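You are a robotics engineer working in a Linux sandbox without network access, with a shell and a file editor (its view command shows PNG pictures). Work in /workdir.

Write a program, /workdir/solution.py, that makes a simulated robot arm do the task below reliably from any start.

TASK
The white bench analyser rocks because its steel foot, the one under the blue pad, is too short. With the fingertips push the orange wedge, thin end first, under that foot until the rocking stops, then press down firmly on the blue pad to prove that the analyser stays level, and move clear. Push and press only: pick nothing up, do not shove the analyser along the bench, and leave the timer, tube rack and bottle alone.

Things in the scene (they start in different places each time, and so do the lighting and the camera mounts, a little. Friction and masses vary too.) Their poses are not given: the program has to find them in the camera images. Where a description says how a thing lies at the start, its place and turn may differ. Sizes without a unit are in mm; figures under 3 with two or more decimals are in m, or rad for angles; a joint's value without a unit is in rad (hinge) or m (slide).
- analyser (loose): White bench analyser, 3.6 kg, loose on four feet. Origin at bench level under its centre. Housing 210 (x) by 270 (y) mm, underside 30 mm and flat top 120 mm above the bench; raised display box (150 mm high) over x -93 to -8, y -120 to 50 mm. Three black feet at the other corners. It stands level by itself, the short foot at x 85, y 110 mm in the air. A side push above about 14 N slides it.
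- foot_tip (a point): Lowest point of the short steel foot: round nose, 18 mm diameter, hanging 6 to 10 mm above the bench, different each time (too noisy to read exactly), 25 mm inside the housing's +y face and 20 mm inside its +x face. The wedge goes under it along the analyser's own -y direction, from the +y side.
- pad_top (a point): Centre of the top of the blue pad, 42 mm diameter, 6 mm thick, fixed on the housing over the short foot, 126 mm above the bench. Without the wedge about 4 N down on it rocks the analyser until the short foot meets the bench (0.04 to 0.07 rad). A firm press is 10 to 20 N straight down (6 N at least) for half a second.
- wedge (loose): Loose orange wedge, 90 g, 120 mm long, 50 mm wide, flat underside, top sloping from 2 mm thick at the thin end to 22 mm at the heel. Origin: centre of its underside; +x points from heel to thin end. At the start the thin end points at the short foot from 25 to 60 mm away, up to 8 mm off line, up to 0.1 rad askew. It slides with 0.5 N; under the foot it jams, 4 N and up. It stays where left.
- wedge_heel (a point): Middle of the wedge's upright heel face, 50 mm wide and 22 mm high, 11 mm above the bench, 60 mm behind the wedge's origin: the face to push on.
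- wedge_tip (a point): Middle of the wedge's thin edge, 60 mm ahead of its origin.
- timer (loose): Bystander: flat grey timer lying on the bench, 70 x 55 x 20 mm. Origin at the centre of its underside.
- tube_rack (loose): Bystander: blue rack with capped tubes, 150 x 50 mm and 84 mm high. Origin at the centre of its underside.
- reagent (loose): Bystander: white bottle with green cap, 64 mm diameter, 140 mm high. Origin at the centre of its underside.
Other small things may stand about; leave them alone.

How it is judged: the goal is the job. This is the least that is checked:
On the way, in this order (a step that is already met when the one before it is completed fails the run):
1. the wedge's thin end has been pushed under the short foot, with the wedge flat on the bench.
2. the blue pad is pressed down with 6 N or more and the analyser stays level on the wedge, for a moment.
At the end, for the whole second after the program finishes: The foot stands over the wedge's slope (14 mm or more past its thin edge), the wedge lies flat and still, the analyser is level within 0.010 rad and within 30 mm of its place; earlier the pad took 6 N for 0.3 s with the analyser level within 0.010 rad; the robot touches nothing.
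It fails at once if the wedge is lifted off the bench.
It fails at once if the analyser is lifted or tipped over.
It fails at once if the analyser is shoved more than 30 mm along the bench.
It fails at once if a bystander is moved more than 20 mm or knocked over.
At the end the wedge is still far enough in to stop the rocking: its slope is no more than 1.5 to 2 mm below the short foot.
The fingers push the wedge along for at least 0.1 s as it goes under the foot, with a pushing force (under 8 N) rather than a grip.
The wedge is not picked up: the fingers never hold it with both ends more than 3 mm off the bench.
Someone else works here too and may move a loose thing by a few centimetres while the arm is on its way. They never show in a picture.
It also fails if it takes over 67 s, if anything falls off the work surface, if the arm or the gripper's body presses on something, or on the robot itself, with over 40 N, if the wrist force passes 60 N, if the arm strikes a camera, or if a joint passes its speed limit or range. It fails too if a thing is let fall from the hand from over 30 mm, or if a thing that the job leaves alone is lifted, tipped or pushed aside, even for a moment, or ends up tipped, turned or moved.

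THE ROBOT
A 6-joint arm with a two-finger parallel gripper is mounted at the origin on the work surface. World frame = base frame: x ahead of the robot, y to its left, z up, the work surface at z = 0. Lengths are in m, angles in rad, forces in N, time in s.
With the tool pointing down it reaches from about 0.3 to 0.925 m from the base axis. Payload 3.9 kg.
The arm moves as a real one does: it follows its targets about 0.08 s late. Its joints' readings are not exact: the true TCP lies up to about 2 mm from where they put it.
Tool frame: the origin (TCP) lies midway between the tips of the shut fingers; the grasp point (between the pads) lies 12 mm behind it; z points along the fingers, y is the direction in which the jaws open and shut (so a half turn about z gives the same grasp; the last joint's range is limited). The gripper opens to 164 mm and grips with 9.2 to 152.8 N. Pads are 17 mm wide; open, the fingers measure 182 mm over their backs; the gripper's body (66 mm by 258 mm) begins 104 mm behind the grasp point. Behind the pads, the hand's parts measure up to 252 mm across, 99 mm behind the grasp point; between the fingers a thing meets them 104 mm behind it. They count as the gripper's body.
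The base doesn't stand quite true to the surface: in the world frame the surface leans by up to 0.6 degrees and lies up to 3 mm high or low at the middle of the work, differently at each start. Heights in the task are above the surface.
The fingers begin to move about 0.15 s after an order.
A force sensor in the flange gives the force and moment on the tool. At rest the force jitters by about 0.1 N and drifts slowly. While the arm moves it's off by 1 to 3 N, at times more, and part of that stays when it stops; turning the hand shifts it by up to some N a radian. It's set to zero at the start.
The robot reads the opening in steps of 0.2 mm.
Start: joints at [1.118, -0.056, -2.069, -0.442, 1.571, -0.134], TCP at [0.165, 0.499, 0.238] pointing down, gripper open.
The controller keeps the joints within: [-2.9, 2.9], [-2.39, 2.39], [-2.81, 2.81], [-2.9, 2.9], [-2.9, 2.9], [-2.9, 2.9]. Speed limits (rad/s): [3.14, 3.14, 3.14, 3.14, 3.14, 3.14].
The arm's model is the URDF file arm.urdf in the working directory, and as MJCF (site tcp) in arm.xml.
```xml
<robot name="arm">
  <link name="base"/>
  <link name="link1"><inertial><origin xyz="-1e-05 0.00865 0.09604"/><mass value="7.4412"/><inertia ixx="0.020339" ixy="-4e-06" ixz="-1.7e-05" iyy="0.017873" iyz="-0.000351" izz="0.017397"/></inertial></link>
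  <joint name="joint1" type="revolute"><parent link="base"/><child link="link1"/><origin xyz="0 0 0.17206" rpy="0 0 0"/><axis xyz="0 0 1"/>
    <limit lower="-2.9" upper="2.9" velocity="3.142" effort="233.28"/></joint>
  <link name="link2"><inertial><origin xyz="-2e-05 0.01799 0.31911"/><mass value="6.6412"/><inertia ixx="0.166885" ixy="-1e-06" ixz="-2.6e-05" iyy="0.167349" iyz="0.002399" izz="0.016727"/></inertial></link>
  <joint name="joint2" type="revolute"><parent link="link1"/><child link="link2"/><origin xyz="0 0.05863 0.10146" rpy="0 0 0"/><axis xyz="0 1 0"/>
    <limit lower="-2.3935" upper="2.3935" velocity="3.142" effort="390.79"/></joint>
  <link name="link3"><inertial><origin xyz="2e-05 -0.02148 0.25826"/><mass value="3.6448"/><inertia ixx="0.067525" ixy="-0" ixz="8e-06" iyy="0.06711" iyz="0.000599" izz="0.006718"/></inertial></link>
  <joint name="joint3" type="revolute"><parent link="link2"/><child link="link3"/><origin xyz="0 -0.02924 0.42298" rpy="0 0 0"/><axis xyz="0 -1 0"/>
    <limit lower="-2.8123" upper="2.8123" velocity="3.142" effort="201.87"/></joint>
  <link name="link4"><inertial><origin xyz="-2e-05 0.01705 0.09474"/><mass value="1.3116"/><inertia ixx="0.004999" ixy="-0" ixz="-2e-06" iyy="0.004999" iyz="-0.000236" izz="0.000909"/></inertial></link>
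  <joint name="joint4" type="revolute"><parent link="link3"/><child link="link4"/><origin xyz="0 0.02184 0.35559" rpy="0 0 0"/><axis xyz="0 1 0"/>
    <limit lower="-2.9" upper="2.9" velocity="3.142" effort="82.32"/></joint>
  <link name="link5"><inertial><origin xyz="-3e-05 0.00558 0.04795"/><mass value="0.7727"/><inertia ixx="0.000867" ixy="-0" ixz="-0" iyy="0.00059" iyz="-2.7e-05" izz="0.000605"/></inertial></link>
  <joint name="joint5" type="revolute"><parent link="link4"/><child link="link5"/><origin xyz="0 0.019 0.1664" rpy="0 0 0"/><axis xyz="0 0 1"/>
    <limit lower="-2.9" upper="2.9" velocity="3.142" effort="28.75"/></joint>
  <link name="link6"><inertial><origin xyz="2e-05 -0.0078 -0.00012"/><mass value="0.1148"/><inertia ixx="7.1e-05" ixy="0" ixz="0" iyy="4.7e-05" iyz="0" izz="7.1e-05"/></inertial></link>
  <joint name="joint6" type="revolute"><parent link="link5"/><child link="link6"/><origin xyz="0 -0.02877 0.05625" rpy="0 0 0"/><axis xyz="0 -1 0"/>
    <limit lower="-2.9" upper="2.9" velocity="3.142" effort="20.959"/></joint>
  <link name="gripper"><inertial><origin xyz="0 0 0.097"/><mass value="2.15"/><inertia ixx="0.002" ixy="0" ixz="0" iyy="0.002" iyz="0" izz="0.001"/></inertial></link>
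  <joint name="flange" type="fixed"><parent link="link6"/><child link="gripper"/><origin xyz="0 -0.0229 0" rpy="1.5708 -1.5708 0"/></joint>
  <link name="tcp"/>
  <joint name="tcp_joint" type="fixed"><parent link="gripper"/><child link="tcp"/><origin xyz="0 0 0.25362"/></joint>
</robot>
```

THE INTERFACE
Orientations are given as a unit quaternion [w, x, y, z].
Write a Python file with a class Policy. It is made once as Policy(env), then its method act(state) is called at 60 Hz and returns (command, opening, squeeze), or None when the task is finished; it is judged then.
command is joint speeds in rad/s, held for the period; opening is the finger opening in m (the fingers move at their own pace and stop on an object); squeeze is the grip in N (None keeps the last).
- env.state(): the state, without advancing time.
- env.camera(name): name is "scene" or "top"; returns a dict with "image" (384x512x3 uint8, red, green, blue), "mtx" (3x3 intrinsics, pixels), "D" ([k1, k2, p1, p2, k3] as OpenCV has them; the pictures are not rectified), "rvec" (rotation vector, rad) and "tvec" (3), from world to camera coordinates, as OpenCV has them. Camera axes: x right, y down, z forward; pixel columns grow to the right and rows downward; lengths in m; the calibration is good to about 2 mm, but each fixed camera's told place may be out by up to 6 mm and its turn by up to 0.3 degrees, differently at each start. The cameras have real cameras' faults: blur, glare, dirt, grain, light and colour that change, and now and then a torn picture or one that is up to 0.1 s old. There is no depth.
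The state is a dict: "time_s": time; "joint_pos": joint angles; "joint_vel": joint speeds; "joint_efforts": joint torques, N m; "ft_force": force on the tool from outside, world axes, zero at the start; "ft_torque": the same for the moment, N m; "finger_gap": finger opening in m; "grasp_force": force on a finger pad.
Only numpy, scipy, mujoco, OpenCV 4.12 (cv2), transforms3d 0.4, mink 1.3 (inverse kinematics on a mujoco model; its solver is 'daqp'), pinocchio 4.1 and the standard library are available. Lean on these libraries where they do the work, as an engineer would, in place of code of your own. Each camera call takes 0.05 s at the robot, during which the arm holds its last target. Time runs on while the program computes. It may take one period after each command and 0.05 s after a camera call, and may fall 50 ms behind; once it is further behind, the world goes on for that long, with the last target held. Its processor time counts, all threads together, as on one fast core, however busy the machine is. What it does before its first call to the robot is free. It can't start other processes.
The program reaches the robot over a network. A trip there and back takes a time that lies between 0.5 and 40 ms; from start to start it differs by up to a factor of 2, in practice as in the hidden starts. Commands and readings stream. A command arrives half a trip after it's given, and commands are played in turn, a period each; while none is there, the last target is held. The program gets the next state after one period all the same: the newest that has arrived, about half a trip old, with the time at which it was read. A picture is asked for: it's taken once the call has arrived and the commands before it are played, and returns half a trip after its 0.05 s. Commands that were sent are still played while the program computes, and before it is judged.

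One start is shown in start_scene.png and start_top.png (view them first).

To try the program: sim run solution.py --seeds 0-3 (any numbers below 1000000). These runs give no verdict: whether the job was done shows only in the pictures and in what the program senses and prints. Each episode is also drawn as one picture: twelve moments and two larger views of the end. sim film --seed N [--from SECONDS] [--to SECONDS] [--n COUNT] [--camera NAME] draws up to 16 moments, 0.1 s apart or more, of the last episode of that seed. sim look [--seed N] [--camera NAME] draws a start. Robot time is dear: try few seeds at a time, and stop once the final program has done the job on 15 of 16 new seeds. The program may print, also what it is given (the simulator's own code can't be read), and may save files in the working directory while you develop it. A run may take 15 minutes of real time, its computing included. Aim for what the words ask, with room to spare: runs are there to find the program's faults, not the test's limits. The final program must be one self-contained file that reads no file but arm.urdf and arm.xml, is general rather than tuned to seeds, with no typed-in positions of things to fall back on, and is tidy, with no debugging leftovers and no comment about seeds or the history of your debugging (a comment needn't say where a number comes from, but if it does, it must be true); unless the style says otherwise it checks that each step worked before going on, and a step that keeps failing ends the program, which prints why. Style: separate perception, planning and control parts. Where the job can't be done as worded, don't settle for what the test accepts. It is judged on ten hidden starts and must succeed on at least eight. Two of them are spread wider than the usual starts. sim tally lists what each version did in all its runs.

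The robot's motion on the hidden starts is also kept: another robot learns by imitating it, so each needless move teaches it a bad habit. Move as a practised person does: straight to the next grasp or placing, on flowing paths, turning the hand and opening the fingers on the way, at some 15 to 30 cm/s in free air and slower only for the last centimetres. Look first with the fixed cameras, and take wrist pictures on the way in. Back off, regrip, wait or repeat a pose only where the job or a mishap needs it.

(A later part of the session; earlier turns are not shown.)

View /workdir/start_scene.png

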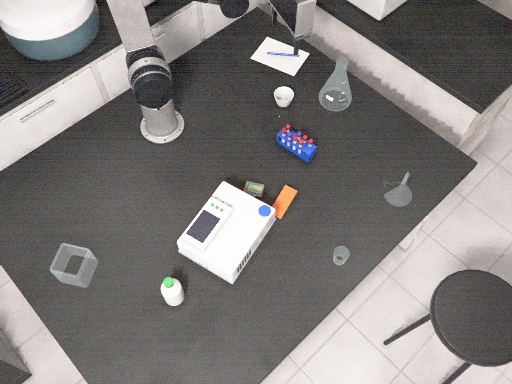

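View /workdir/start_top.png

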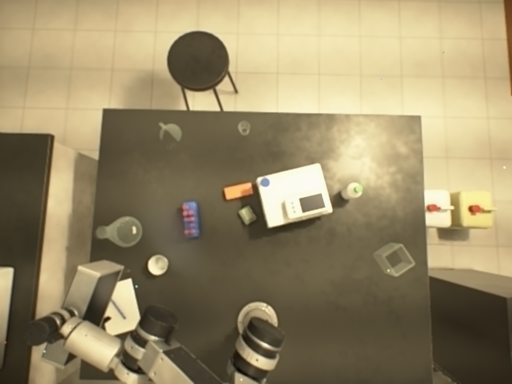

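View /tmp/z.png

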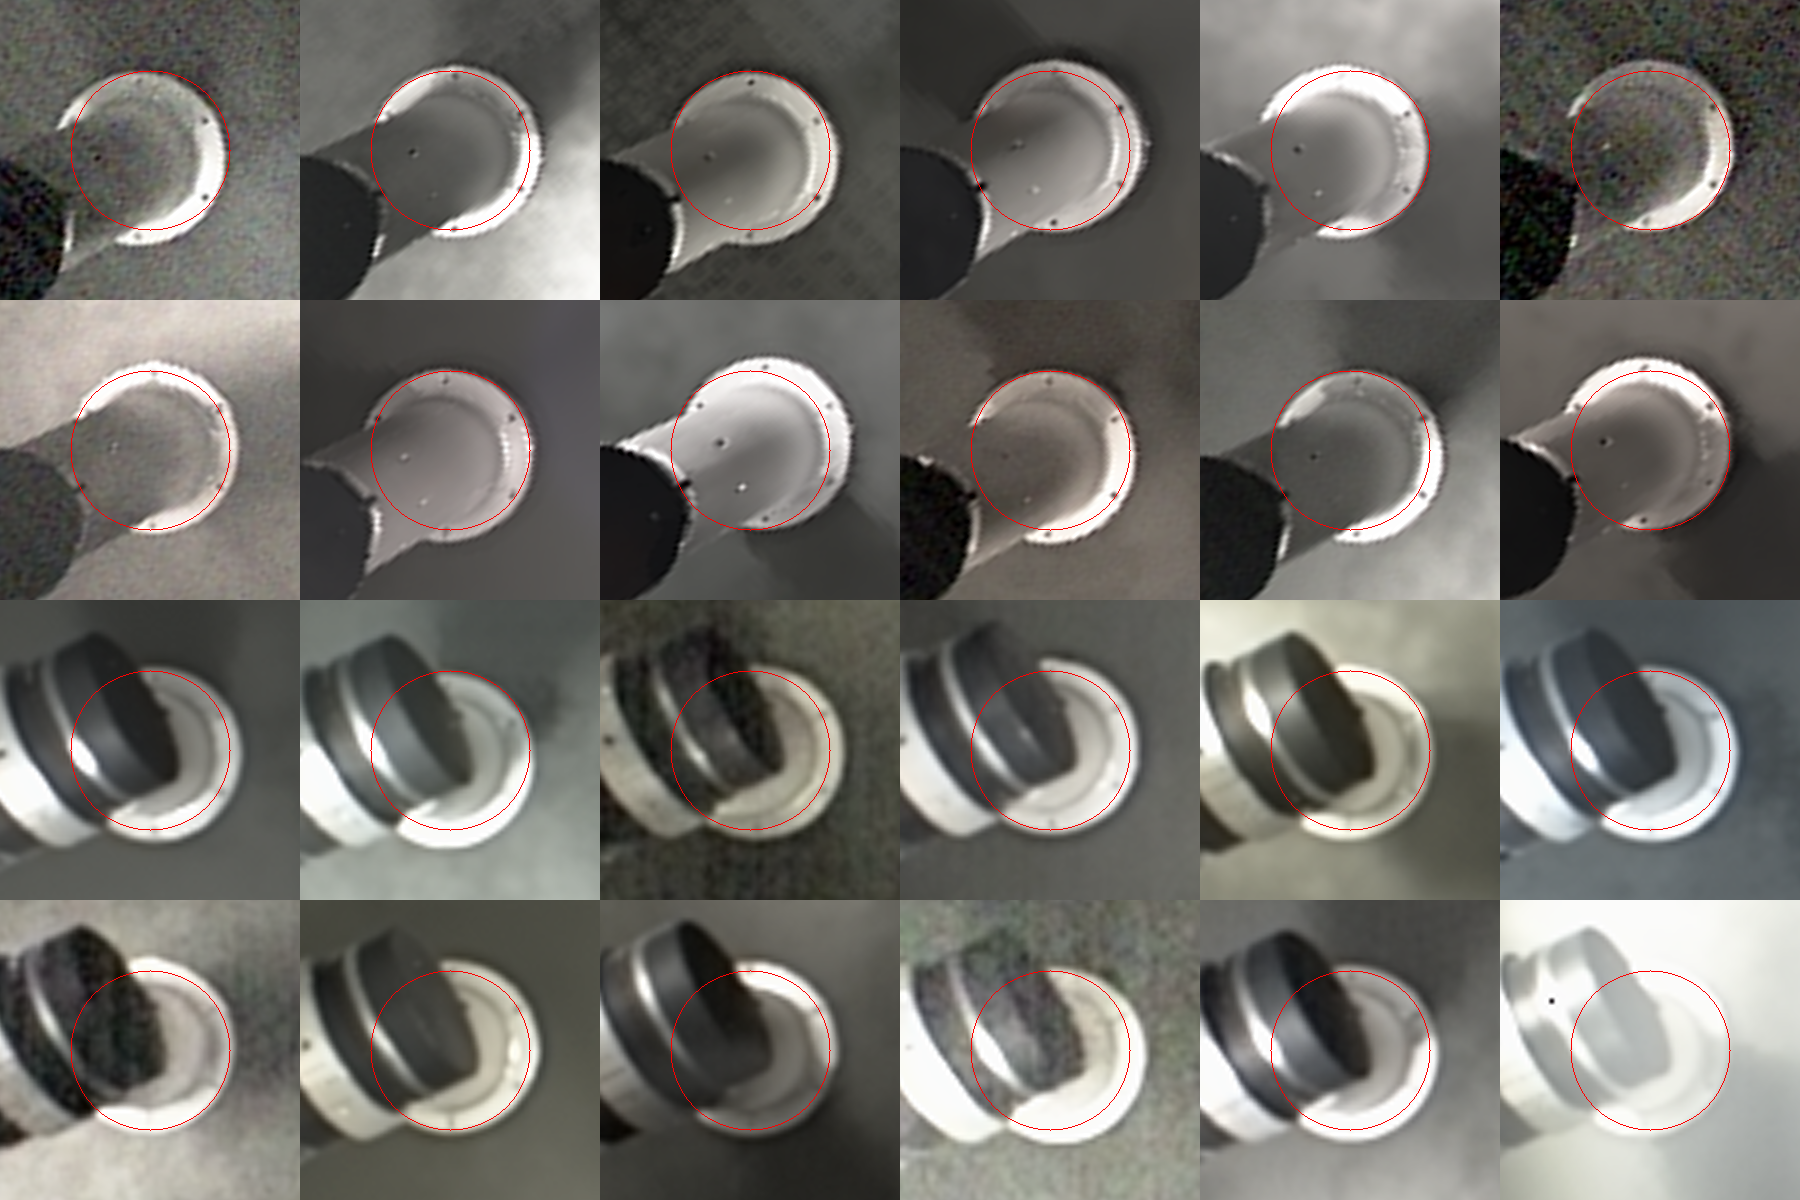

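```bash
cd /workdir; cat > dev/p1.py <<'E'
"""Push the wedge under the analyser's short foot, then prove it with a press on the pad.

Perception  fits outlines of known size to the edges in the two fixed cameras.
Planning    turns the poses found into fingertip paths.
Control     follows those paths and ends the contact moves on wrist force.
Policy      runs the job step by step and checks each step.

Poses on the bench are (x, y, yaw).  Units are m, rad, N and s.
"""
import os
from collections import deque, namedtuple

import cv2
import mujoco
import numpy as np
from scipy.interpolate import CubicSpline
from scipy.ndimage import gaussian_filter1d
from scipy.optimize import minimize
from scipy.spatial.transform import Rotation

cv2.setNumThreads(1)

DT = 1 / 60
CAMERAS = ("top", "scene")

HOUSING_HALF = np.array([0.105, 0.135])
HOUSING_BOTTOM, HOUSING_TOP = 0.030, 0.120
SCREEN_CENTRE, SCREEN_HALF, SCREEN_TOP = np.array([-0.0505, -0.050]), np.array([0.032, 0.049]), 0.151
FOOT = np.array([0.085, 0.110])
PAD_RADIUS, PAD_TOP = 0.021, 0.126
WEDGE_HALF = np.array([0.060, 0.025])
WEDGE_THIN, WEDGE_THICK = 0.002, 0.022
FLANGE_RADIUS, FLANGE_TOP = 0.088, 0.010


class JobFailed(Exception):
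    """A step could not be done; the message says why."""


def wrap(angle):
    return (angle + np.pi) % (2 * np.pi) - np.pi


def heading(yaw):
    return np.array([np.cos(yaw), np.sin(yaw)])


def turned(yaw, xy):
    """Vectors xy turned by yaw; the two are broadcast against each other."""
    xy = np.asarray(xy)
    c, s = np.cos(yaw), np.sin(yaw)
    return np.stack([c * xy[..., 0] - s * xy[..., 1], s * xy[..., 0] + c * xy[..., 1]], axis=-1)


def to_world(pose, xy):
    return pose[..., :2] + turned(pose[..., 2], xy)


def to_local(pose, xy):
    return turned(-pose[..., 2], xy - pose[..., :2])


def grid(*axes):
    """All combinations of the axes' values, one per row."""
    return np.stack(np.meshgrid(*axes, indexing="ij"), axis=-1).reshape(-1, len(axes))


# ------------------------------------------------------------------ perception

# Colour weights under which the inside of an edge exceeds its outside.
BRIGHTER, DARKER = (1 / 3, 1 / 3, 1 / 3), (-1 / 3, -1 / 3, -1 / 3)
REDDER, MORE_ORANGE, MORE_BLUE = (0.6, 0.0, 0.0), (1.0, 0.0, -1.0), (-1.5, 0.0, 1.5)
HALF_CONTRAST = 30.0    # grey levels at which an edge counts half

# Edge points in a thing's own frame, their outward normals, and two colour cues for each.
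Outline = namedtuple("Outline", "xy z normal cues")
# A fitted pose, the share of the visible outline that lies on edges, and the information matrix.
Fit = namedtuple("Fit", "pose support information")


def make_outline(xy, z, normal, cues):
    return Outline(xy, np.broadcast_to(z, len(xy)), normal, np.tile(np.float32(cues), (len(xy), 1, 1)))


def rectangle(centre, half, z, spacing, cues):
    xy, normal = [], []
    for axis in (0, 1):
        across = np.eye(2)[axis]
        count = round(2 * half[1 - axis] / spacing)
        for side in (-1, 1):
            for along in np.linspace(-0.8, 0.8, count):
                xy.append(centre + (side * across + along * across[::-1]) * half)
                normal.append(side * across)
    return make_outline(np.array(xy), z, np.array(normal), cues)


def arc(centre, radius, z, angles, cues):
    normal = heading(angles).T
    return make_outline(centre + radius * normal, z, normal, cues)


def wedge_outline(spacing):
    flat = rectangle(np.zeros(2), WEDGE_HALF, 0.0, spacing, (REDDER, MORE_ORANGE))
    return flat._replace(z=np.interp(flat.xy[:, 0], [-WEDGE_HALF[0], WEDGE_HALF[0]], [WEDGE_THICK, WEDGE_THIN]))


def analyser_outline(spacing):
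    parts = (rectangle(np.zeros(2), HOUSING_HALF, HOUSING_TOP, 2 * spacing, (BRIGHTER, BRIGHTER)),
             rectangle(SCREEN_CENTRE, SCREEN_HALF, SCREEN_TOP, spacing, (DARKER, DARKER)),
             arc(FOOT, PAD_RADIUS, PAD_TOP, np.arange(0, 2 * np.pi, 0.5 * spacing / PAD_RADIUS),
                 (MORE_BLUE, MORE_BLUE)))
    return Outline(*(np.concatenate(field) for field in zip(*parts)))


ANALYSER_COARSE, ANALYSER = analyser_outline(0.020), analyser_outline(0.008)
WEDGE_COARSE, WEDGE = wedge_outline(0.015), wedge_outline(0.005)
FLANGE = arc(np.zeros(2), FLANGE_RADIUS, FLANGE_TOP, np.linspace(-1.7, 1.7, 40), (BRIGHTER, BRIGHTER))


class View:
    """One picture.  `offset` is how far off things appear in it, along the bench."""

    def __init__(self, shot, offset):
        image = shot["image"]
        if np.any(shot["D"]):
            image = cv2.undistort(image, shot["mtx"], shot["D"])
        self.image = cv2.GaussianBlur(image.astype(np.float32), (0, 0), 0.6)
        self.clear = np.ones(image.shape[:2], np.uint8)
        self.matrix = shot["mtx"] @ np.c_[cv2.Rodrigues(shot["rvec"])[0], np.ravel(shot["tvec"])]
        self.offset = offset

    def project(self, xy, z):
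        x, y = xy[..., 0] + self.offset[0], xy[..., 1] + self.offset[1]
        u, v, w = (a * x + b * y + (c * z + d) for a, b, c, d in self.matrix)
        return np.float32(u / w), np.float32(v / w)

    def sample(self, xy, z):
        """Colours at a 2-D array of world points, and whether each is in clear view."""
        u, v = self.project(xy, z)
        return cv2.remap(self.image, u, v, cv2.INTER_LINEAR), cv2.remap(self.clear, u, v, cv2.INTER_NEAREST)

    def hide(self, corners):
        """Mark what a convex solid covers as out of view."""
        pixels = np.stack(self.project(corners[:, :2], corners[:, 2]), axis=-1)
        cv2.fillConvexPoly(self.clear, cv2.convexHull(np.int32(np.round(pixels))), 0)


def contrast(step, cues):
    """How strongly colour steps (..., points, 3) speak for an edge, by the better cue."""
    return np.maximum(*(np.einsum("...nc,nc->...n", step, cues[:, k]) for k in (0, 1)))


def match_scores(view, outline, poses, reach):
    """For each pose, the mean edge strength along the outline; hidden points count as nothing."""
    poses = poses[:, None]
    inside, clear_in = view.sample(to_world(poses, outline.xy - reach * outline.normal), outline.z)
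    outside, clear_out = view.sample(to_world(poses, outline.xy + reach * outline.normal), outline.z)
    edge = contrast(inside - outside, outline.cues)
    return (edge / (np.abs(edge) + HALF_CONTRAST) * clear_in * clear_out).mean(axis=1)


def find_edges(view, outline, pose):
    """For each outline point: how far out its edge lies, the edge's strength, and whether it is in view."""
    step = 0.0015
    along = np.arange(-7, 8) * step
    colours, clear = view.sample(to_world(pose, outline.xy + along[:, None, None] * outline.normal), outline.z)
    edge = contrast(colours[:-4] - colours[4:], outline.cues)
    peak, points = edge.argmax(axis=0), np.arange(edge.shape[1])
    inner = np.clip(peak, 1, len(edge) - 2)
    before, top, after = (edge[inner + k, points] for k in (-1, 0, 1))
    distance = along[inner + 2] + step * 0.5 * (after - before) / np.maximum(2 * top - before - after, 1e-3)
    visible = clear[3:-3].all(axis=0)
    strength = np.maximum(top, 0) ** 2 / (top ** 2 + (0.5 * HALF_CONTRAST) ** 2) * (peak == inner) * visible
    return np.clip(distance, along[0], along[-1]), strength, visible


def refine(views, outline, pose, bloom=0.0005):
    """Robust least-squares fit to the nearest edges.  In each view, bright areas may swell by about `bloom`."""
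    pose = np.array(pose, float)
    noise, outlier = 0.002, 0.002
    prior = np.diag(np.r_[0.02, 0.02, 0.3, np.full(len(views), bloom)] ** -2)
    lever = outline.xy[:, 0] * outline.normal[:, 1] - outline.xy[:, 1] * outline.normal[:, 0]
    swelling = np.kron(np.eye(len(views)), np.sign(outline.cues[:, 0, :1]))
    for _ in range(3):
        distance, strength, visible = map(np.concatenate, zip(*(find_edges(v, outline, pose) for v in views)))
        jacobian = np.c_[np.tile(np.c_[turned(pose[2], outline.normal), lever], (len(views), 1)), swelling]
        change = np.zeros(len(prior))
        for scale in (3 * outlier, 2 * outlier, outlier, outlier):
            weight = strength / (1 + ((distance - jacobian @ change) / scale) ** 2) ** 2
            weighted = jacobian.T * weight / noise ** 2
            change = np.linalg.solve(weighted @ jacobian + prior, weighted @ distance)
        pose += change[:3]
    return Fit(pose, weight.sum() / max(visible.sum(), 8), (weighted @ jacobian)[:3, :3])


def search(views, outline, coarse_outline, poses, reach, bloom=0.0005):
    """The best of the candidate poses, refined."""
    scores = sum(match_scores(view, coarse_outline, poses, reach) for view in views)
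    return refine(views, outline, poses[scores.argmax()], bloom)


def locate_flange(view):
    """Where the robot's base flange, which stands at the origin, appears."""
    shifts = np.arange(-0.018, 0.019, 0.003)
    return search([view], FLANGE, FLANGE, grid(shifts, shifts, [0.0]), 0.004)


def locate_analyser(view):
    """Try every turn of the analyser about each of the bluest pad-sized spots within reach."""
    cell = 0.006
    xs, ys = np.arange(0.15, 1.0, cell), np.arange(-0.7, 0.7, cell)
    places = grid(xs, ys)
    colours, clear = view.sample(places.reshape(len(xs), len(ys), 2), PAD_TOP)
    blue = colours[..., 2] - colours[..., 0]
    spot = (cv2.GaussianBlur(blue, (0, 0), 0.010 / cell) - cv2.GaussianBlur(blue, (0, 0), 0.025 / cell)) * clear
    peaks = np.flatnonzero(spot == cv2.dilate(spot, np.ones((7, 7))))
    pads = places[peaks[np.argsort(-spot.ravel()[peaks])[:10]]]
    yaws = np.arange(-np.pi, np.pi, 0.04)
    poses = np.concatenate([np.c_[pad - turned(yaws, FOOT), yaws] for pad in pads])
    return search([view], ANALYSER, ANALYSER_COARSE, poses, 0.007, 0.002)


def housing_corners(analyser):
    corners = grid([-1, 1], [-1, 1], [HOUSING_BOTTOM, HOUSING_TOP])
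    return np.c_[to_world(analyser, corners[:, :2] * (HOUSING_HALF + 0.002)), corners[:, 2]]


def locate_wedge(views, analyser):
    """Search the bench in front of the short foot, coarsely and then finely."""
    local = grid(np.arange(-0.08, 0.081, 0.01), np.arange(0.0, 0.201, 0.01), np.arange(-0.6, 0.61, 0.15))
    poses = np.c_[to_world(analyser, FOOT + local[:, :2]), analyser[2] - np.pi / 2 + local[:, 2]]
    scores = sum(match_scores(view, WEDGE_COARSE, poses, 0.009) for view in views)
    nudges = grid([-0.004, 0, 0.004], [-0.004, 0, 0.004], [-0.06, 0, 0.06])
    poses = (poses[np.argsort(-scores)[:20], None] + nudges).reshape(-1, 3)
    return search(views, WEDGE, WEDGE_COARSE, poses, 0.004, 0.001)
E
cat > dev/t1.py <<'E'
import sys,pickle,time; sys.path.insert(0,'dev')
from p1 import *
np.set_printoptions(precision=1,suppress=True,linewidth=200)
ims=[];D=[]
for i in range(12):
  d=pickle.load(open(f'data/s{i}.pkl','rb')); A=[];Wd=[];F=[]
  for k in (0,1):
    t=time.process_time()
    v=View(d['shots'][k][1],np.zeros(2)); f=locate_flange(v); v.offset=f.pose[:2]
    a=locate_analyser(v); t1=time.process_time(); v.hide(housing_corners(a.pose)); w=locate_wedge([v],a.pose); t2=time.process_time()
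    A.append(a);Wd.append(w);F.append(f)
    print(i,k,'fl',f.pose[:2]*1e3,'%.2f'%f.support,'an',a.pose*1e3,'%.2f'%a.support,'w tip',to_local(a.pose,to_world(w.pose,[.06,0]))*1e3-FOOT*1e3,'%.3f'%wrap(w.pose[2]-a.pose[2]+np.pi/2),'%.2f'%w.support,'t %.3f %.3f'%(t1-t,t2-t1))
    v.clear[:]=1; dist,s,_=find_edges(v,ANALYSER,a.pose)
    if a.support>.5: D.append((k,dist,s))
  print('    diff',(A[1].pose-A[0].pose)*1e3,(Wd[1].pose-Wd[0].pose)*1e3)
for k in (0,1):
  d=np.array([np.where(x[2]>.5,x[1],np.nan) for x in D if x[0]==k])
  for z in (HOUSING_TOP,SCREEN_TOP,PAD_TOP):
    print(k,z,np.array([np.nanmedian(d[:,(ANALYSER.z==z)&(ANALYSER.normal@n>.9)])*1e3 for n in ([1,0],[-1,0],[0,1],[0,-1])]))
E
python dev/t1.py
```

```text
0 0 fl [-13.6   7.9] 0.74 an [438.4 -81.5  98.8] 0.43 w tip [11.8 50.8] 0.006 0.75 t 0.019 0.010
0 1 fl [2.4 3.8] 0.77 an [436.6 -77.6  79.4] 0.55 w tip [ 7.6 47.3] 0.014 0.70 t 0.016 0.009
    diff [ -1.8   3.9 -19.4] [ -1.7  -1.5 -11.9]
1 0 fl [1.2 0.6] 0.60 an [  517.3   122.5 -2132.1] 0.44 w tip [ 3.  55.4] -0.013 0.87 t 0.016 0.008
1 1 fl [-5.  10.4] 0.80 an [  517.    119.  -2140.7] 0.39 w tip [ 1.1 53.8] -0.003 0.72 t 0.015 0.008
    diff [-0.3 -3.5 -8.5] [-1.9 -1.7  1.7]
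2 0 fl [-1.   8.4] 0.59 an [ 637.2  -23.  2467.6] 0.44 w tip [ 6.3 29.9] -0.060 0.88 t 0.014 0.008
2 1 fl [5.2 2. ] 0.70 an [ 637.2  -21.9 2467.2] 0.34 w tip [ 5.6 32. ] -0.066 0.71 t 0.015 0.009
    diff [-0.   1.  -0.4] [-1.1 -0.7 -6.2]
3 0 fl [ 3.2 -3.8] 0.52 an [  452.     48.  -2515.1] 0.36 w tip [ 7.3 44. ] 0.035 0.82 t 0.014 0.008
3 1 fl [-0.4 -3. ] 0.71 an [  452.1    43.1 -2527.3] 0.45 w tip [ 2.2 42.5] 0.037 0.78 t 0.013 0.009
    diff [  0.1  -4.9 -12.2] [  0.8  -1.2 -10.3]
4 0 fl [-12.1   0.7] 0.70 an [ 425.5  -99.2 -182.3] 0.35 w tip [ 6.2 56.7] 0.051 0.88 t 0.015 0.009
4 1 fl [-5.3  1.6] 0.76 an [ 424.4  -99.6 -196.9] 0.42 w tip [ 3.2 53.2] 0.061 0.76 t 0.015 0.009
    diff [ -1.1  -0.4 -14.6] [-2.2 -5.  -4.8]
5 0 fl [-4.6 -5.7] 0.64 an [584.7 -65.   -3.2] 0.48 w tip [-4.3 41.9] -0.098 0.81 t 0.013 0.008
5 1 fl [-1.2  3.9] 0.77 an [579.6 -70.9  -9.8] 0.35 w tip [-3.3 43.5] -0.108 0.67 t 0.015 0.009
    diff [-5.1 -5.9 -6.6] [ -2.1  -4.9 -16.5]
6 0 fl [-0.6 -2.4] 0.56 an [533.4 -54.6 381.6] 0.51 w tip [ 6.7 51.4] 0.016 0.89 t 0.015 0.008
6 1 fl [-4.3 -4.5] 0.79 an [533.2 -55.4 384. ] 0.41 w tip [ 7.5 50. ] 0.027 0.76 t 0.014 0.009
    diff [-0.1 -0.8  2.4] [ 0.  -2.  13.4]
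7 0 fl [-6.2  5.4] 0.59 an [579.8  78.9 932.1] 0.52 w tip [14.1 30.1] 0.046 0.82 t 0.014 0.009
7 1 fl [-0.4 -3.1] 0.56 an [575.9  81.6 937.2] 0.44 w tip [14.6 36.8] 0.049 0.59 t 0.014 0.009
    diff [-3.9  2.8  5.1] [-10.1   6.5   7.8]
8 0 fl [12.2 -6.8] 0.65 an [ 589.6   63.9 2867.5] 0.35 w tip [ 0.3 41.7] -0.103 0.86 t 0.014 0.008
8 1 fl [-1.7 -1.1] 0.73 an [ 591.2   61.3 2866.7] 0.33 w tip [-1.6 42.2] -0.108 0.76 t 0.014 0.009
    diff [ 1.5 -2.7 -0.8] [ 2.8 -3.4 -5.7]
9 0 fl [-3.7  6.5] 0.67 an [ 672.4  181.5 2944.7] 0.31 w tip [ 5.7 55.7] -0.098 0.85 t 0.015 0.008
9 1 fl [7.3 5.7] 0.84 an [ 666.2  178.7 2949.6] 0.31 w tip [ 2.6 55.1] -0.114 0.74 t 0.012 0.008
    diff [-6.2 -2.7  4.9] [ -3.   -3.2 -10.4]
10 0 fl [3.6 6. ] 0.62 an [ 555.5 -156.8  327.1] 0.47 w tip [-4.1 52.9] -0.026 0.89 t 0.012 0.007
10 1 fl [-0.9  2.9] 0.84 an [ 554.2 -161.3  320.6] 0.43 w tip [-5.5 54.1] -0.030 0.80 t 0.013 0.007
    diff [-1.3 -4.5 -6.6] [ -1.2  -3.8 -10.2]
11 0 fl [-7.8 -5.8] 0.62 an [ 507.7 -136.4  331.3] 0.46 w tip [13.6 28.6] 0.075 0.90 t 0.014 0.007
11 1 fl [-8.7 -2.5] 0.37 an [  354.7   386.9 -1795.1] 0.06 w tip [ 35.5 -43.2] -0.793 0.01 t 0.015 0.008
    diff [ -153.    523.4 -2126.4] [ -107.7   121.8 -2994. ]
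0 0.12 [-0.8 -1.6  0.3 -1.5]
0 0.151 [ 0.1 -0.  -0.2  1.9]
0 0.126 [-4.9  2.8 -3.5  1.4]
1 0.12 [0.3 0.6 0.8 0.3]
1 0.151 [-0.8 -1.7 -6.6  5.9]
1 0.126 [-6.7 -3.4  6.4  0.4]
```

```bash
cd /workdir; cat > dev/t2.py <<'E'
import sys,pickle,time; sys.path.insert(0,'dev')
from p1 import *
np.set_printoptions(precision=1,suppress=True,linewidth=200)
H=rectangle(np.zeros(2), HOUSING_HALF, HOUSING_TOP, .008, (BRIGHTER, BRIGHTER))
acc={0:[],1:[]}
for i in range(11):
  d=pickle.load(open(f'data/s{i}.pkl','rb'))
  for k in (0,1):
    v=View(d['shots'][k][1],np.zeros(2)); a=locate_analyser(v); a=refine([v],H,a.pose,.002)
    out=[]
    for o in (arc(FOOT,PAD_RADIUS,PAD_TOP,np.arange(0,6.28,.2),((-1,0,0),(-1,0,0))),rectangle(SCREEN_CENTRE, SCREEN_HALF, SCREEN_TOP, .005, (DARKER, DARKER))):
      o=o._replace(xy=o.xy-o.xy.mean(0)); c=FOOT-.004 if len(out)==0 else SCREEN_CENTRE
      f=refine([v],o,np.r_[to_world(a.pose,c),a.pose[2]],.003); out+=[to_local(a.pose,f.pose[:2])*1e3,round(f.support,2)]
    print(i,k,round(a.support,2),*out)
    U,V=np.meshgrid(np.arange(-.15,.15,.0005),np.arange(-.175,.175,.0005))
    acc[k].append([v.sample(to_world(a.pose,np.dstack([U,V])),z)[0] for z in (.123,.151)])
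o=[np.median([a[j] for a in acc[k]],0).astype('u1') for j in(0,1) for k in(0,1)]
for x in o:
  cv2.rectangle(x,(90,80),(510,620),(255,0,0));cv2.circle(x,(470,570),42,(255,0,0));cv2.rectangle(x,(135,152),(263,348),(255,0,0))
cv2.imwrite('/tmp/z.png',np.hstack(o)[:,:,::-1])
E
python dev/t2.py
```

View /tmp/z.png

```text
0 0 0.64 [ 80.4 104.4] 0.76 [-49.8 -54.9] 0.84
0 1 0.87 [ 78.2 103.5] 0.76 [-49.8 -56.7] 0.88
1 0 0.66 [ 77.7 106.1] 0.84 [-50.7 -55.9] 0.83
1 1 0.81 [ 76.9 105.1] 0.88 [-50.8 -54.4] 0.94
2 0 0.73 [ 77.2 105.4] 0.79 [-48.4 -53.9] 0.9
2 1 0.65 [ 73.5 106.7] 0.91 [-54.6 -54.8] 0.84
3 0 0.69 [ 82.3 108.1] 0.77 [-44.8 -53.2] 0.92
3 1 0.88 [ 79.7 105. ] 0.86 [-48.2 -54.8] 0.89
4 0 0.6 [ 79.4 105.7] 0.86 [-52.4 -53.4] 0.85
4 1 0.86 [ 79.3 105.8] 0.81 [-48.3 -54.7] 0.9
5 0 0.67 [ 79.6 103.4] 0.87 [-50.2 -54.3] 0.89
5 1 0.51 [ 79.7 102.9] 0.83 [-46.5 -57.6] 0.91
6 0 0.75 [ 78.9 104.2] 0.83 [-50.7 -53. ] 0.88
6 1 0.86 [ 78.4 105. ] 0.8 [-48.9 -55.4] 0.88
7 0 0.65 [ 78.2 106.8] 0.81 [-49.7 -52.3] 0.87
7 1 0.68 [ 77.3 105.9] 0.9 [-50.5 -54.3] 0.9
8 0 0.62 [ 76.8 102.2] 0.78 [-47.4 -50. ] 0.56
8 1 0.7 [ 75.6 103.6] 0.88 [-52.9 -55.9] 0.83
9 0 0.49 [ 77.2 106.7] 0.69 [-47.7 -54.3] 0.44
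9 1 0.59 [ 74.4 102.7] 0.83 [-56.8 -55.8] 0.88
10 0 0.81 [ 78.8 102.9] 0.88 [-50.9 -54.7] 0.92
10 1 0.78 [ 78.5 101.3] 0.81 [-49.  -59.1] 0.93
```

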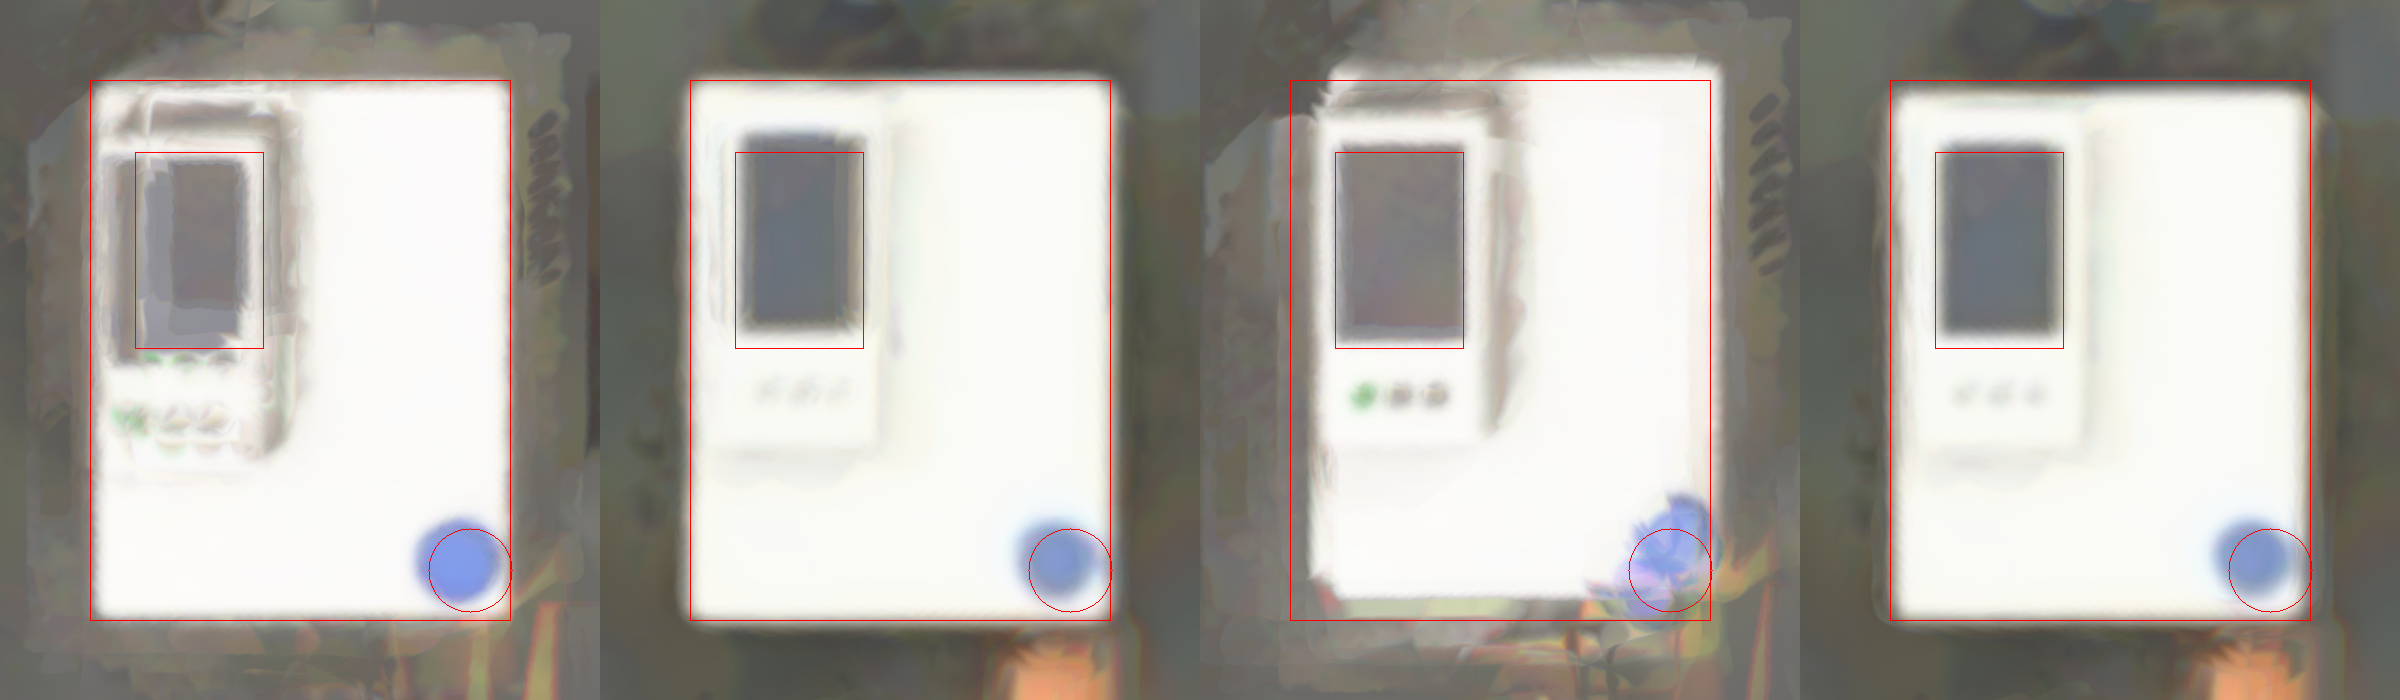

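```bash
cd /workdir; python - <<'E'
s=open('dev/p1.py').read()
s=s.replace("np.array([-0.0505, -0.050]), np.array([0.032, 0.049])","np.array([-0.050, -0.055]), np.array([0.032, 0.049])")
s=s.replace("PAD_RADIUS, PAD_TOP = 0.021, 0.126","PAD, PAD_RADIUS, PAD_TOP = np.array([0.078, 0.105]), 0.021, 0.126")
s=s.replace("arc(FOOT, PAD","arc(PAD, PAD").replace("pad - turned(yaws, FOOT)","pad - turned(yaws, PAD)")
s=s.replace("(MORE_BLUE, MORE_BLUE)","(LESS_RED, LESS_RED)").replace("REDDER, MORE_ORANGE, MORE_BLUE = (0.6, 0.0, 0.0), (1.0, 0.0, -1.0), (-1.5, 0.0, 1.5)","REDDER, MORE_ORANGE, LESS_RED = (0.6, 0.0, 0.0), (1.0, 0.0, -1.0), (-1.0, 0.0, 0.0)")
s=s.replace("from scipy.interpolate import CubicSpline\nfrom scipy.ndimage import gaussian_filter1d\nfrom scipy.optimize import minimize\n","from scipy.ndimage import gaussian_filter1d\nfrom scipy.optimize import least_squares\n")
open('dev/p1.py','w').write(s)
E
python dev/t1.py
cat > dev/p2.py <<'E'


class Perception:
    """Keeps the poses of the analyser and the wedge up to date from the fixed cameras."""

    MIN_SUPPORT = 0.3

    def __init__(self, env):
        self.env = env
        self.offsets = {name: np.zeros(2) for name in CAMERAS}
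        self.analyser = self.wedge = None

    def survey(self):
        """With the arm out of the way: correct the cameras' offsets and find both things."""
        views = [View(self.env.camera(name), np.zeros(2)) for name in CAMERAS]
        trust, fits = [], []
        for view in views:
            flange = locate_flange(view)
            seen = flange.support > 0.45
            view.offset = flange.pose[:2] * seen
            trust.append(1.0 if seen else 0.2)
            fits.append(locate_analyser(view))
        best = max(fits, key=lambda fit: fit.support)
        if best.support < self.MIN_SUPPORT:
            return False
        pads = np.array([to_world(fit.pose, PAD) for fit in fits])
        agree = [fit.support > self.MIN_SUPPORT and abs(wrap(fit.pose[2] - best.pose[2])) < 0.1
                 and np.linalg.norm(pad - to_world(best.pose, PAD)) < 0.03 for fit, pad in zip(fits, pads)]
        mean_pad = np.average(pads, axis=0, weights=np.multiply(trust, agree))
        for name, view, pad, agrees in zip(CAMERAS, views, pads, agree):
            view.offset = self.offsets[name] = view.offset + (pad - mean_pad) * agrees
        start = np.r_[mean_pad - turned(best.pose[2], PAD), best.pose[2]]
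        self.analyser = refine(views, ANALYSER, start, 0.002).pose
        for view in views:
            view.hide(housing_corners(self.analyser))
        wedge = locate_wedge(views, self.analyser)
        self.wedge = wedge.pose
        return wedge.support > self.MIN_SUPPORT

    def look_again(self, solids):
        views = [View(self.env.camera(name), self.offsets[name]) for name in CAMERAS]
        for view in views:
            for solid in solids:
                view.hide(solid)
        a = refine(views, ANALYSER, self.analyser, 0.002)
        for view in views:
            view.hide(housing_corners(self.analyser))
        w = locate_wedge(views, self.analyser)
        print("look", (a.pose - self.analyser).round(4), round(a.support, 2), (w.pose - self.wedge).round(4), round(w.support, 2))
        if w.support > 0.4:
            self.wedge = w.pose


# -------------------------------------------------------------------- planning
# A hand pose is (x, y, z, yaw) of the fingertips, pointing down, with the jaws across the yaw direction.

TRAVEL_SPEED, TURN_SPEED, ACCELERATION = 0.28, 1.3, 0.8
TRAVEL_HEIGHT, HOVER_HEIGHT, PUSH_HEIGHT = 0.22, 0.045, 0.011
FINGER_HALF = 0.0085
PUSH_GAP = 0.020
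STANDOFF = 0.018
HEEL_TO_BALANCE = 0.043     # from the heel to the wedge's centre of mass
FRICTION_RADIUS = 0.050
DEPTH_MIN, DEPTH_MID, DEPTH_MAX = 0.023, 0.035, 0.047   # foot past the thin edge when it meets the slope


def behind_heel(wedge, standoff, z):
    return np.r_[to_world(wedge, [-WEDGE_HALF[0] - FINGER_HALF - standoff, 0.0]), z, wedge[2]]


def foot_on_wedge(analyser, wedge):
    """How far the foot is past the thin edge, and how far it is left of the wedge's middle line."""
    x, y = to_local(wedge, to_world(analyser, FOOT))
    return WEDGE_HALF[0] - x, y


class PushPlan:
    """The arc along which two fingertips on the heel steer the wedge squarely under the foot."""

    def __init__(self, analyser, wedge):
        self.wedge = wedge
        self.lead = -foot_on_wedge(analyser, wedge)[0]

        def cost(steering):
            self.drift, self.curvature = steering
            end = self.wedge_at(self.lead + DEPTH_MID)
            off_centre = HEEL_TO_BALANCE * self.drift + FRICTION_RADIUS ** 2 * self.curvature
            return [foot_on_wedge(analyser, end)[1] / 0.003, wrap(end[2] - analyser[2] + np.pi / 2) / 0.06,
                    off_centre / 0.005, self.drift / 0.15]

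        cost(least_squares(cost, [0.0, 0.0], bounds=([-0.25, -4.0], [0.25, 4.0]), max_nfev=8).x)

    def wedge_at(self, travel):
        """The wedge's pose after this much travel; negative travel runs straight back."""
        steered = np.clip(travel, 0.0, self.lead + DEPTH_MID)
        balance = np.array([HEEL_TO_BALANCE - WEDGE_HALF[0], 0.0])
        turn = self.curvature * steered
        yaw = self.wedge[2] + turn
        centre = (to_world(self.wedge, balance) + turned(yaw - turn / 2, [steered, self.drift * steered])
                  + (travel - steered) * heading(yaw))
        return np.r_[centre - turned(yaw, balance), yaw]

    def hand_at(self, travel):
        return behind_heel(self.wedge_at(travel), 0.0, PUSH_HEIGHT)


def flowing_path(corners, rounding, speed=TRAVEL_SPEED, end_speed=0.0):
    """Hand poses, one per period, along a polyline with rounded corners, starting from rest."""
    corners = np.array(corners)
    scale = np.array([1, 1, 1, speed / TURN_SPEED])
    knots = np.r_[0, np.cumsum(np.linalg.norm(np.diff(corners * scale, axis=0), axis=1) + 1e-6)]
    along, step = np.linspace(0, knots[-1], 300, retstep=True)
    points = np.stack([np.interp(along, knots, column) for column in corners.T], axis=1)
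    padded = np.pad(points, ((299, 299), (0, 0)), mode="reflect", reflect_type="odd")
    points = gaussian_filter1d(padded, min(rounding / step, 70), axis=0)[299:-299]
    lengths = np.linalg.norm(np.diff(points * scale, axis=0), axis=1) + 1e-9
    along = np.r_[0, np.cumsum(lengths)]
    bend = np.linalg.norm(np.gradient(np.gradient(points[:, :3], along, axis=0), along, axis=0), axis=1)
    limit = np.minimum(speed, np.sqrt(ACCELERATION / (bend + 1e-6))) ** 2
    limit[0], limit[-1] = 0.0, end_speed ** 2
    gain = 2 * ACCELERATION * along
    limit = np.minimum.accumulate(limit - gain) + gain
    limit = np.minimum.accumulate((limit + gain)[::-1])[::-1] - gain
    speeds = np.sqrt(np.maximum(limit, 0))
    times = np.r_[0, np.cumsum(2 * lengths / (speeds[1:] + speeds[:-1]))]
    ticks = np.linspace(0, times[-1], int(times[-1] / DT) + 2)[1:]
    return np.stack([np.interp(ticks, times, column) for column in points.T], axis=1)


def route_over(start, goal, height, rounding):
    """Rise to `height` if below it, cross over, and come straight down on the goal."""
    above = np.r_[goal[:2], height, goal[3]]
    corners = [start, above, goal]
    if start[2] < height:
        corners.insert(1, np.r_[start[:2], height, start[3]])
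    return corners


# --------------------------------------------------------------------- control

class Arm:
    """Turns hand poses into joint speeds.  Its moves are generators that yield one command per period."""

    MAX_JOINT_SPEED = 2.4

    def __init__(self):
        self.model = mujoco.MjModel.from_xml_path("arm.xml")
        self.data = mujoco.MjData(self.model)
        self.state = self.target = self.hand = None
        self.opening = PUSH_GAP
        self.forces = deque(maxlen=120)

    def sense(self, state):
        self.state = state
        self.forces.append(np.array(state["ft_force"]))
        if self.target is None:
            self.target = np.array(state["joint_pos"])
            self.hand = self.hand_pose(self.target)

    def force(self, periods=3):
        return np.mean(list(self.forces)[-periods:], axis=0)

    def tool_frame(self, joints):
        self.data.qpos[:] = joints
        mujoco.mj_kinematics(self.model, self.data)
        return self.data.site_xpos[0].copy(), self.data.site_xmat[0].reshape(3, 3).copy()

    def hand_pose(self, joints):
        position, axes = self.tool_frame(joints)
        return np.r_[position, np.arctan2(axes[1, 0], axes[0, 0])]

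    def measured(self):
        return self.tool_frame(self.state["joint_pos"])[0]

    def solve(self, hand, joints, iterations):
        wanted = Rotation.from_euler("xz", [np.pi, hand[3]]).as_matrix()
        jacobian = np.zeros((6, 6))
        for _ in range(iterations):
            position, axes = self.tool_frame(joints)
            mujoco.mj_comPos(self.model, self.data)
            mujoco.mj_jacSite(self.model, self.data, jacobian[:3], jacobian[3:], 0)
            error = np.r_[hand[:3] - position, Rotation.from_matrix(wanted @ axes.T).as_rotvec()]
            joints = joints + np.linalg.solve(jacobian.T @ jacobian + 1e-5 * np.eye(6), jacobian.T @ error)
        return joints

    def solids(self):
        """Convex solids that enclose the arm, as corner points."""
        position, axes = self.tool_frame(self.state["joint_pos"])
        finger = self.state["finger_gap"] / 2 + 0.012
        boxes = (np.r_[grid([-0.011, 0.011], [-finger, finger], [0.003]),
                       grid([-0.018, 0.018], [-finger - 0.015, finger + 0.015], [-0.11])],
                 grid([-0.036, 0.036], [-0.132, 0.132], [-0.108, -0.22]))
        solids = [position + box @ axes.T for box in boxes]
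        ball = grid([-1, 0, 1], [-1, 0, 1], [-1, 0, 1])
        ball = ball / np.maximum(np.linalg.norm(ball, axis=1, keepdims=True), 1)
        joints = np.r_[self.data.xpos[2:7], [position - 0.2 * axes[:, 2]]]
        radii = (0.095, 0.085, 0.07, 0.06, 0.055)
        return solids + [np.r_[a + r * ball, b + r * ball] for a, b, r in zip(joints, joints[1:], radii)]

    def step(self, hand):
        speeds = (self.solve(hand, self.target, 2) - self.target) / DT
        speeds /= max(1.0, np.abs(speeds).max() / self.MAX_JOINT_SPEED)
        self.target, self.hand = self.target + speeds * DT, np.array(hand)
        return speeds, self.opening, 20.0

    def hold(self, seconds):
        for _ in range(round(seconds / DT)):
            yield self.step(self.hand)

    def follow(self, path):
        for hand in path:
            yield self.step(hand)


class Policy:
    def __init__(self, env):
        self.arm = Arm()
        self.eyes = Perception(env)
        self.job = self.run()

    def act(self, state):
        self.arm.sense(state)
        return next(self.job, None)

    def run(self):
        arm, eyes = self.arm, self.eyes
        self.phase = 0
        print(eyes.survey(), eyes.analyser.round(3), eyes.wedge.round(3), np.round(foot_on_wedge(eyes.analyser, eyes.wedge), 4))
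        goal = behind_heel(eyes.wedge, STANDOFF, HOVER_HEIGHT)
        neutral = arm.hand[3] + arm.target[5] * -1 * self.SIGN + np.arctan2(goal[1], goal[0]) - np.arctan2(arm.hand[1], arm.hand[0])
        flip = np.pi * np.round(((arm.hand[3] + neutral) / 2 - goal[3]) / np.pi)
        F = np.array([0, 0, 0, flip])
        yield from arm.follow(flowing_path(route_over(arm.hand, goal + F, TRAVEL_HEIGHT, 0), 0.04))
        yield from arm.hold(0.05)
        self.phase = 1
        eyes.look_again(arm.solids())
        plan = PushPlan(eyes.analyser, eyes.wedge)
        print("plan", plan.lead, plan.drift, plan.curvature)
        travel = -0.004
        yield from arm.follow(flowing_path([arm.hand, behind_heel(eyes.wedge, STANDOFF, HOVER_HEIGHT) + F, plan.hand_at(-STANDOFF) + F, plan.hand_at(travel) + F], 0.004, 0.12, 0.05))
        self.phase = 2
        base = arm.force(10)
        n = 0
        while travel < plan.lead + DEPTH_MAX + 0.015:
            speed = np.clip((plan.lead + 0.016 - travel) * 4, 0.015, 0.05)
            travel += speed * DT
            yield arm.step(plan.hand_at(travel) + F)
            if travel < plan.lead + 0.012:
                base = arm.force(10)
            f = -(arm.force(2) - base)[:2] @ heading(plan.wedge_at(travel)[2])
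            if f > 3.5:
                break
        print("depth", travel - plan.lead)
        self.phase = 3
        yield from arm.hold(0.3)
        self.phase = 4
        back = plan.hand_at(travel - 0.012) + F
        pad = np.r_[to_world(eyes.analyser, PAD), PAD_TOP + 0.012, back[3]]
        arm.opening = 0.0
        yield from arm.follow(flowing_path([arm.hand, back + [0, 0, 0.004, 0], np.r_[back[:2], 0.175, back[3]], pad + [0, 0, 0.035, 0], pad], 0.012, end_speed=0.015))
        self.phase = 5
        base = None
        for i in range(200):
            if i == 12: base = arm.force(4)
            f = 0 if base is None else (arm.force(2) - base)[2]
            v = np.clip((14 - f) * 0.0006, -0.01, 0.012) if f > 1.5 else 0.012
            yield arm.step(arm.hand - [0, 0, v * DT, 0])
        self.phase = 6
        yield from arm.follow(flowing_path([arm.hand, arm.hand + [0, 0, 0.08, 0]], 0.01))
        yield from arm.hold(0.1)
        eyes.look_again(arm.solids())
    SIGN = -1
E
cat > dev/log.py <<'E'


import pickle as _pk, time as _time
_Base = Policy
class _Env:
    def __init__(s, env): s.env = env; s.shots = []; s.pol = None
    def state(s): return s.env.state()
    def camera(s, n):
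        c = s.env.camera(n); s.shots.append((n, c, s.pol.arm.state)); return c
class Policy(_Base):
    def __init__(s, env):
        s._e = _Env(env); s._e.pol = s; s._log = []; _Base.__init__(s, s._e)
    def act(s, st):
        t = _time.process_time()
        r = _Base.act(s, st)
        g = s.job; names = []
        while g is not None and getattr(g, 'gi_frame', None): names.append(g.gi_code.co_name); g = g.gi_yieldfrom
        s._log.append(dict(st, target=s.arm.target.copy(), hand=s.arm.hand.copy(), tcp=s.arm.measured(), phase=getattr(s, 'phase', '/'.join(names)), cpu=_time.process_time() - t))
        if r is None:
            n = 'data/r_%d_%d.pkl' % (_time.time(), os.getpid())
            _pk.dump(dict(log=s._log, shots=s._e.shots), open(n, 'wb')); print('LOG', n)
        return r
E
cat > dev/run.sh <<'E'
#!/bin/bash
# usage: run.sh program seeds
cd /workdir; cat $1 dev/log.py > dev/logged.py
sim run dev/logged.py --seeds $2 | tee /tmp/out.txt
awk '/^seed/{s=$2; sub(":","",s)} /LOG/{system("mv "$2" data/run"s".pkl")}' /tmp/out.txt
E
chmod +x dev/run.sh; cat dev/p1.py dev/p2.py > dev/v0.py
python - <<'E'
import sys; sys.path.insert(0,'/workdir/dev')
from v0 import *
a=Arm(); q=np.array([1.118, -0.056, -2.069, -0.442, 1.571, -0.134]); print(a.hand_pose(q),a.hand_pose(q+[0,0,0,0,0,.1]), a.solve(a.hand_pose(q),q,3))
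E
```

```text
0 0 fl [-13.6   7.9] 0.74 an [439.  -78.8  73.1] 0.68 w tip [ 7.  50.5] 0.034 0.74 t 0.018 0.009
0 1 fl [2.4 3.8] 0.77 an [436.5 -78.4  79.1] 0.75 w tip [ 7.6 48.2] 0.013 0.69 t 0.017 0.009
    diff [-2.5  0.4  6. ] [ -1.8  -1.4 -15. ]
1 0 fl [1.2 0.6] 0.60 an [  520.8   119.1 -2146.9] 0.59 w tip [-0.4 51.8] 0.002 0.87 t 0.016 0.009
1 1 fl [-5.  10.4] 0.80 an [  518.5   117.8 -2157.5] 0.65 w tip [-1.9 53.2] 0.014 0.74 t 0.015 0.008
    diff [ -2.4  -1.3 -10.6] [-2.1 -1.6  1.3]
2 0 fl [-1.   8.4] 0.59 an [ 635.3  -24.9 2449. ] 0.61 w tip [ 3.4 28.7] -0.041 0.88 t 0.017 0.007
2 1 fl [5.2 2. ] 0.70 an [ 634.9  -23.5 2442. ] 0.58 w tip [ 1.1 31.5] -0.041 0.73 t 0.012 0.008
    diff [-0.4  1.4 -7. ] [-1.1 -0.8 -7.2]
3 0 fl [ 3.2 -3.8] 0.52 an [  451.1    42.  -2520.1] 0.54 w tip [ 2.4 40.1] 0.041 0.82 t 0.013 0.012
3 1 fl [-0.4 -3. ] 0.71 an [  452.1    42.4 -2535.3] 0.65 w tip [ 0.7 42.5] 0.047 0.78 t 0.012 0.007
    diff [  1.    0.3 -15.2] [ 0.7 -1.2 -9.1]
4 0 fl [-12.1   0.7] 0.70 an [ 427.9  -95.5 -211.7] 0.60 w tip [-0.3 55.2] 0.081 0.88 t 0.012 0.007
4 1 fl [-5.3  1.6] 0.76 an [ 425.1  -97.9 -206.5] 0.67 w tip [ 1.  52.3] 0.067 0.76 t 0.013 0.009
    diff [-2.8 -2.4  5.2] [-2.3 -5.  -8.6]
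5 0 fl [-4.6 -5.7] 0.64 an [585.4 -62.6 -26.7] 0.73 w tip [-8.5 41.3] -0.075 0.80 t 0.012 0.007
5 1 fl [-1.2  3.9] 0.77 an [579.8 -66.2 -22.9] 0.49 w tip [-5.3 39.7] -0.094 0.72 t 0.012 0.008
    diff [-5.6 -3.5  3.8] [ -2.   -5.  -15.6]
6 0 fl [-0.6 -2.4] 0.56 an [533.4 -52.7 360.8] 0.67 w tip [ 2.5 51.5] 0.035 0.90 t 0.012 0.008
6 1 fl [-4.3 -4.5] 0.79 an [532.5 -52.8 365.6] 0.79 w tip [ 4.1 49. ] 0.043 0.77 t 0.013 0.008
    diff [-0.8 -0.1  4.8] [ 0.  -1.9 13. ]
7 0 fl [-6.2  5.4] 0.59 an [578.4  80.3 917.8] 0.65 w tip [12.1 29.7] 0.063 0.82 t 0.013 0.008
7 1 fl [-0.4 -3.1] 0.56 an [574.   83.7 922.7] 0.73 w tip [12.2 35.5] 0.065 0.61 t 0.013 0.010
    diff [-4.4  3.4  4.9] [-10.1   6.4   6.9]
8 0 fl [12.2 -6.8] 0.65 an [ 587.8   60.2 2846.3] 0.47 w tip [-3.6 39.3] -0.083 0.86 t 0.013 0.008
8 1 fl [-1.7 -1.1] 0.73 an [ 589.5   59.3 2839.1] 0.62 w tip [-6.7 42.3] -0.079 0.72 t 0.013 0.008
    diff [ 1.8 -0.9 -7.2] [ 2.7 -3.7 -4.2]
9 0 fl [-3.7  6.5] 0.67 an [ 671.4  179.8 2939.8] 0.47 w tip [ 4.3 54.2] -0.094 0.84 t 0.014 0.008
9 1 fl [7.3 5.7] 0.84 an [ 666.7  176.2 2928.8] 0.42 w tip [ 0.3 54.5] -0.092 0.74 t 0.013 0.009
    diff [ -4.7  -3.5 -11.1] [-3.  -3.2 -9.2]
10 0 fl [3.6 6. ] 0.62 an [ 555.5 -154.6  306.5] 0.68 w tip [-8.3 52.3] -0.006 0.88 t 0.013 0.007
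10 1 fl [-0.9  2.9] 0.84 an [ 552.8 -156.   311.6] 0.53 w tip [-7.3 49.3] -0.021 0.80 t 0.015 0.008
    diff [-2.7 -1.4  5.1] [-1.2 -3.7 -9.9]
11 0 fl [-7.8 -5.8] 0.62 an [ 507.9 -134.   309.7] 0.57 w tip [ 9.6 28.5] 0.096 0.90 t 0.013 0.008
11 1 fl [-8.7 -2.5] 0.37 an [ 984.  -721.4 1614.6] 0.07 w tip [65.7 92.6] 0.606 0.00 t 0.013 0.008
    diff [ 476.1 -587.3 1304.9] [ 195.1 -697.8 1815.2]
0 0.12 [-1.  -1.  -1.1 -0.5]
0 0.151 [-0.2 -0.   1.  -0.1]
0 0.126 [-1.1 -0.2 -0.6  0.1]
1 0.12 [1.1 1.  0.8 0.6]
1 0.151 [-2.  -2.3 -1.7 -1.4]
1 0.126 [-3.2 -2.2 -2.3 -2.2]
[0.16441198 0.49861926 0.23833319 1.25199633] [0.16441201 0.49861935 0.23833319 1.15199633] [ 1.11812164 -0.05607849 -2.06921411 -0.44233978  1.57079269 -0.13387836]
```

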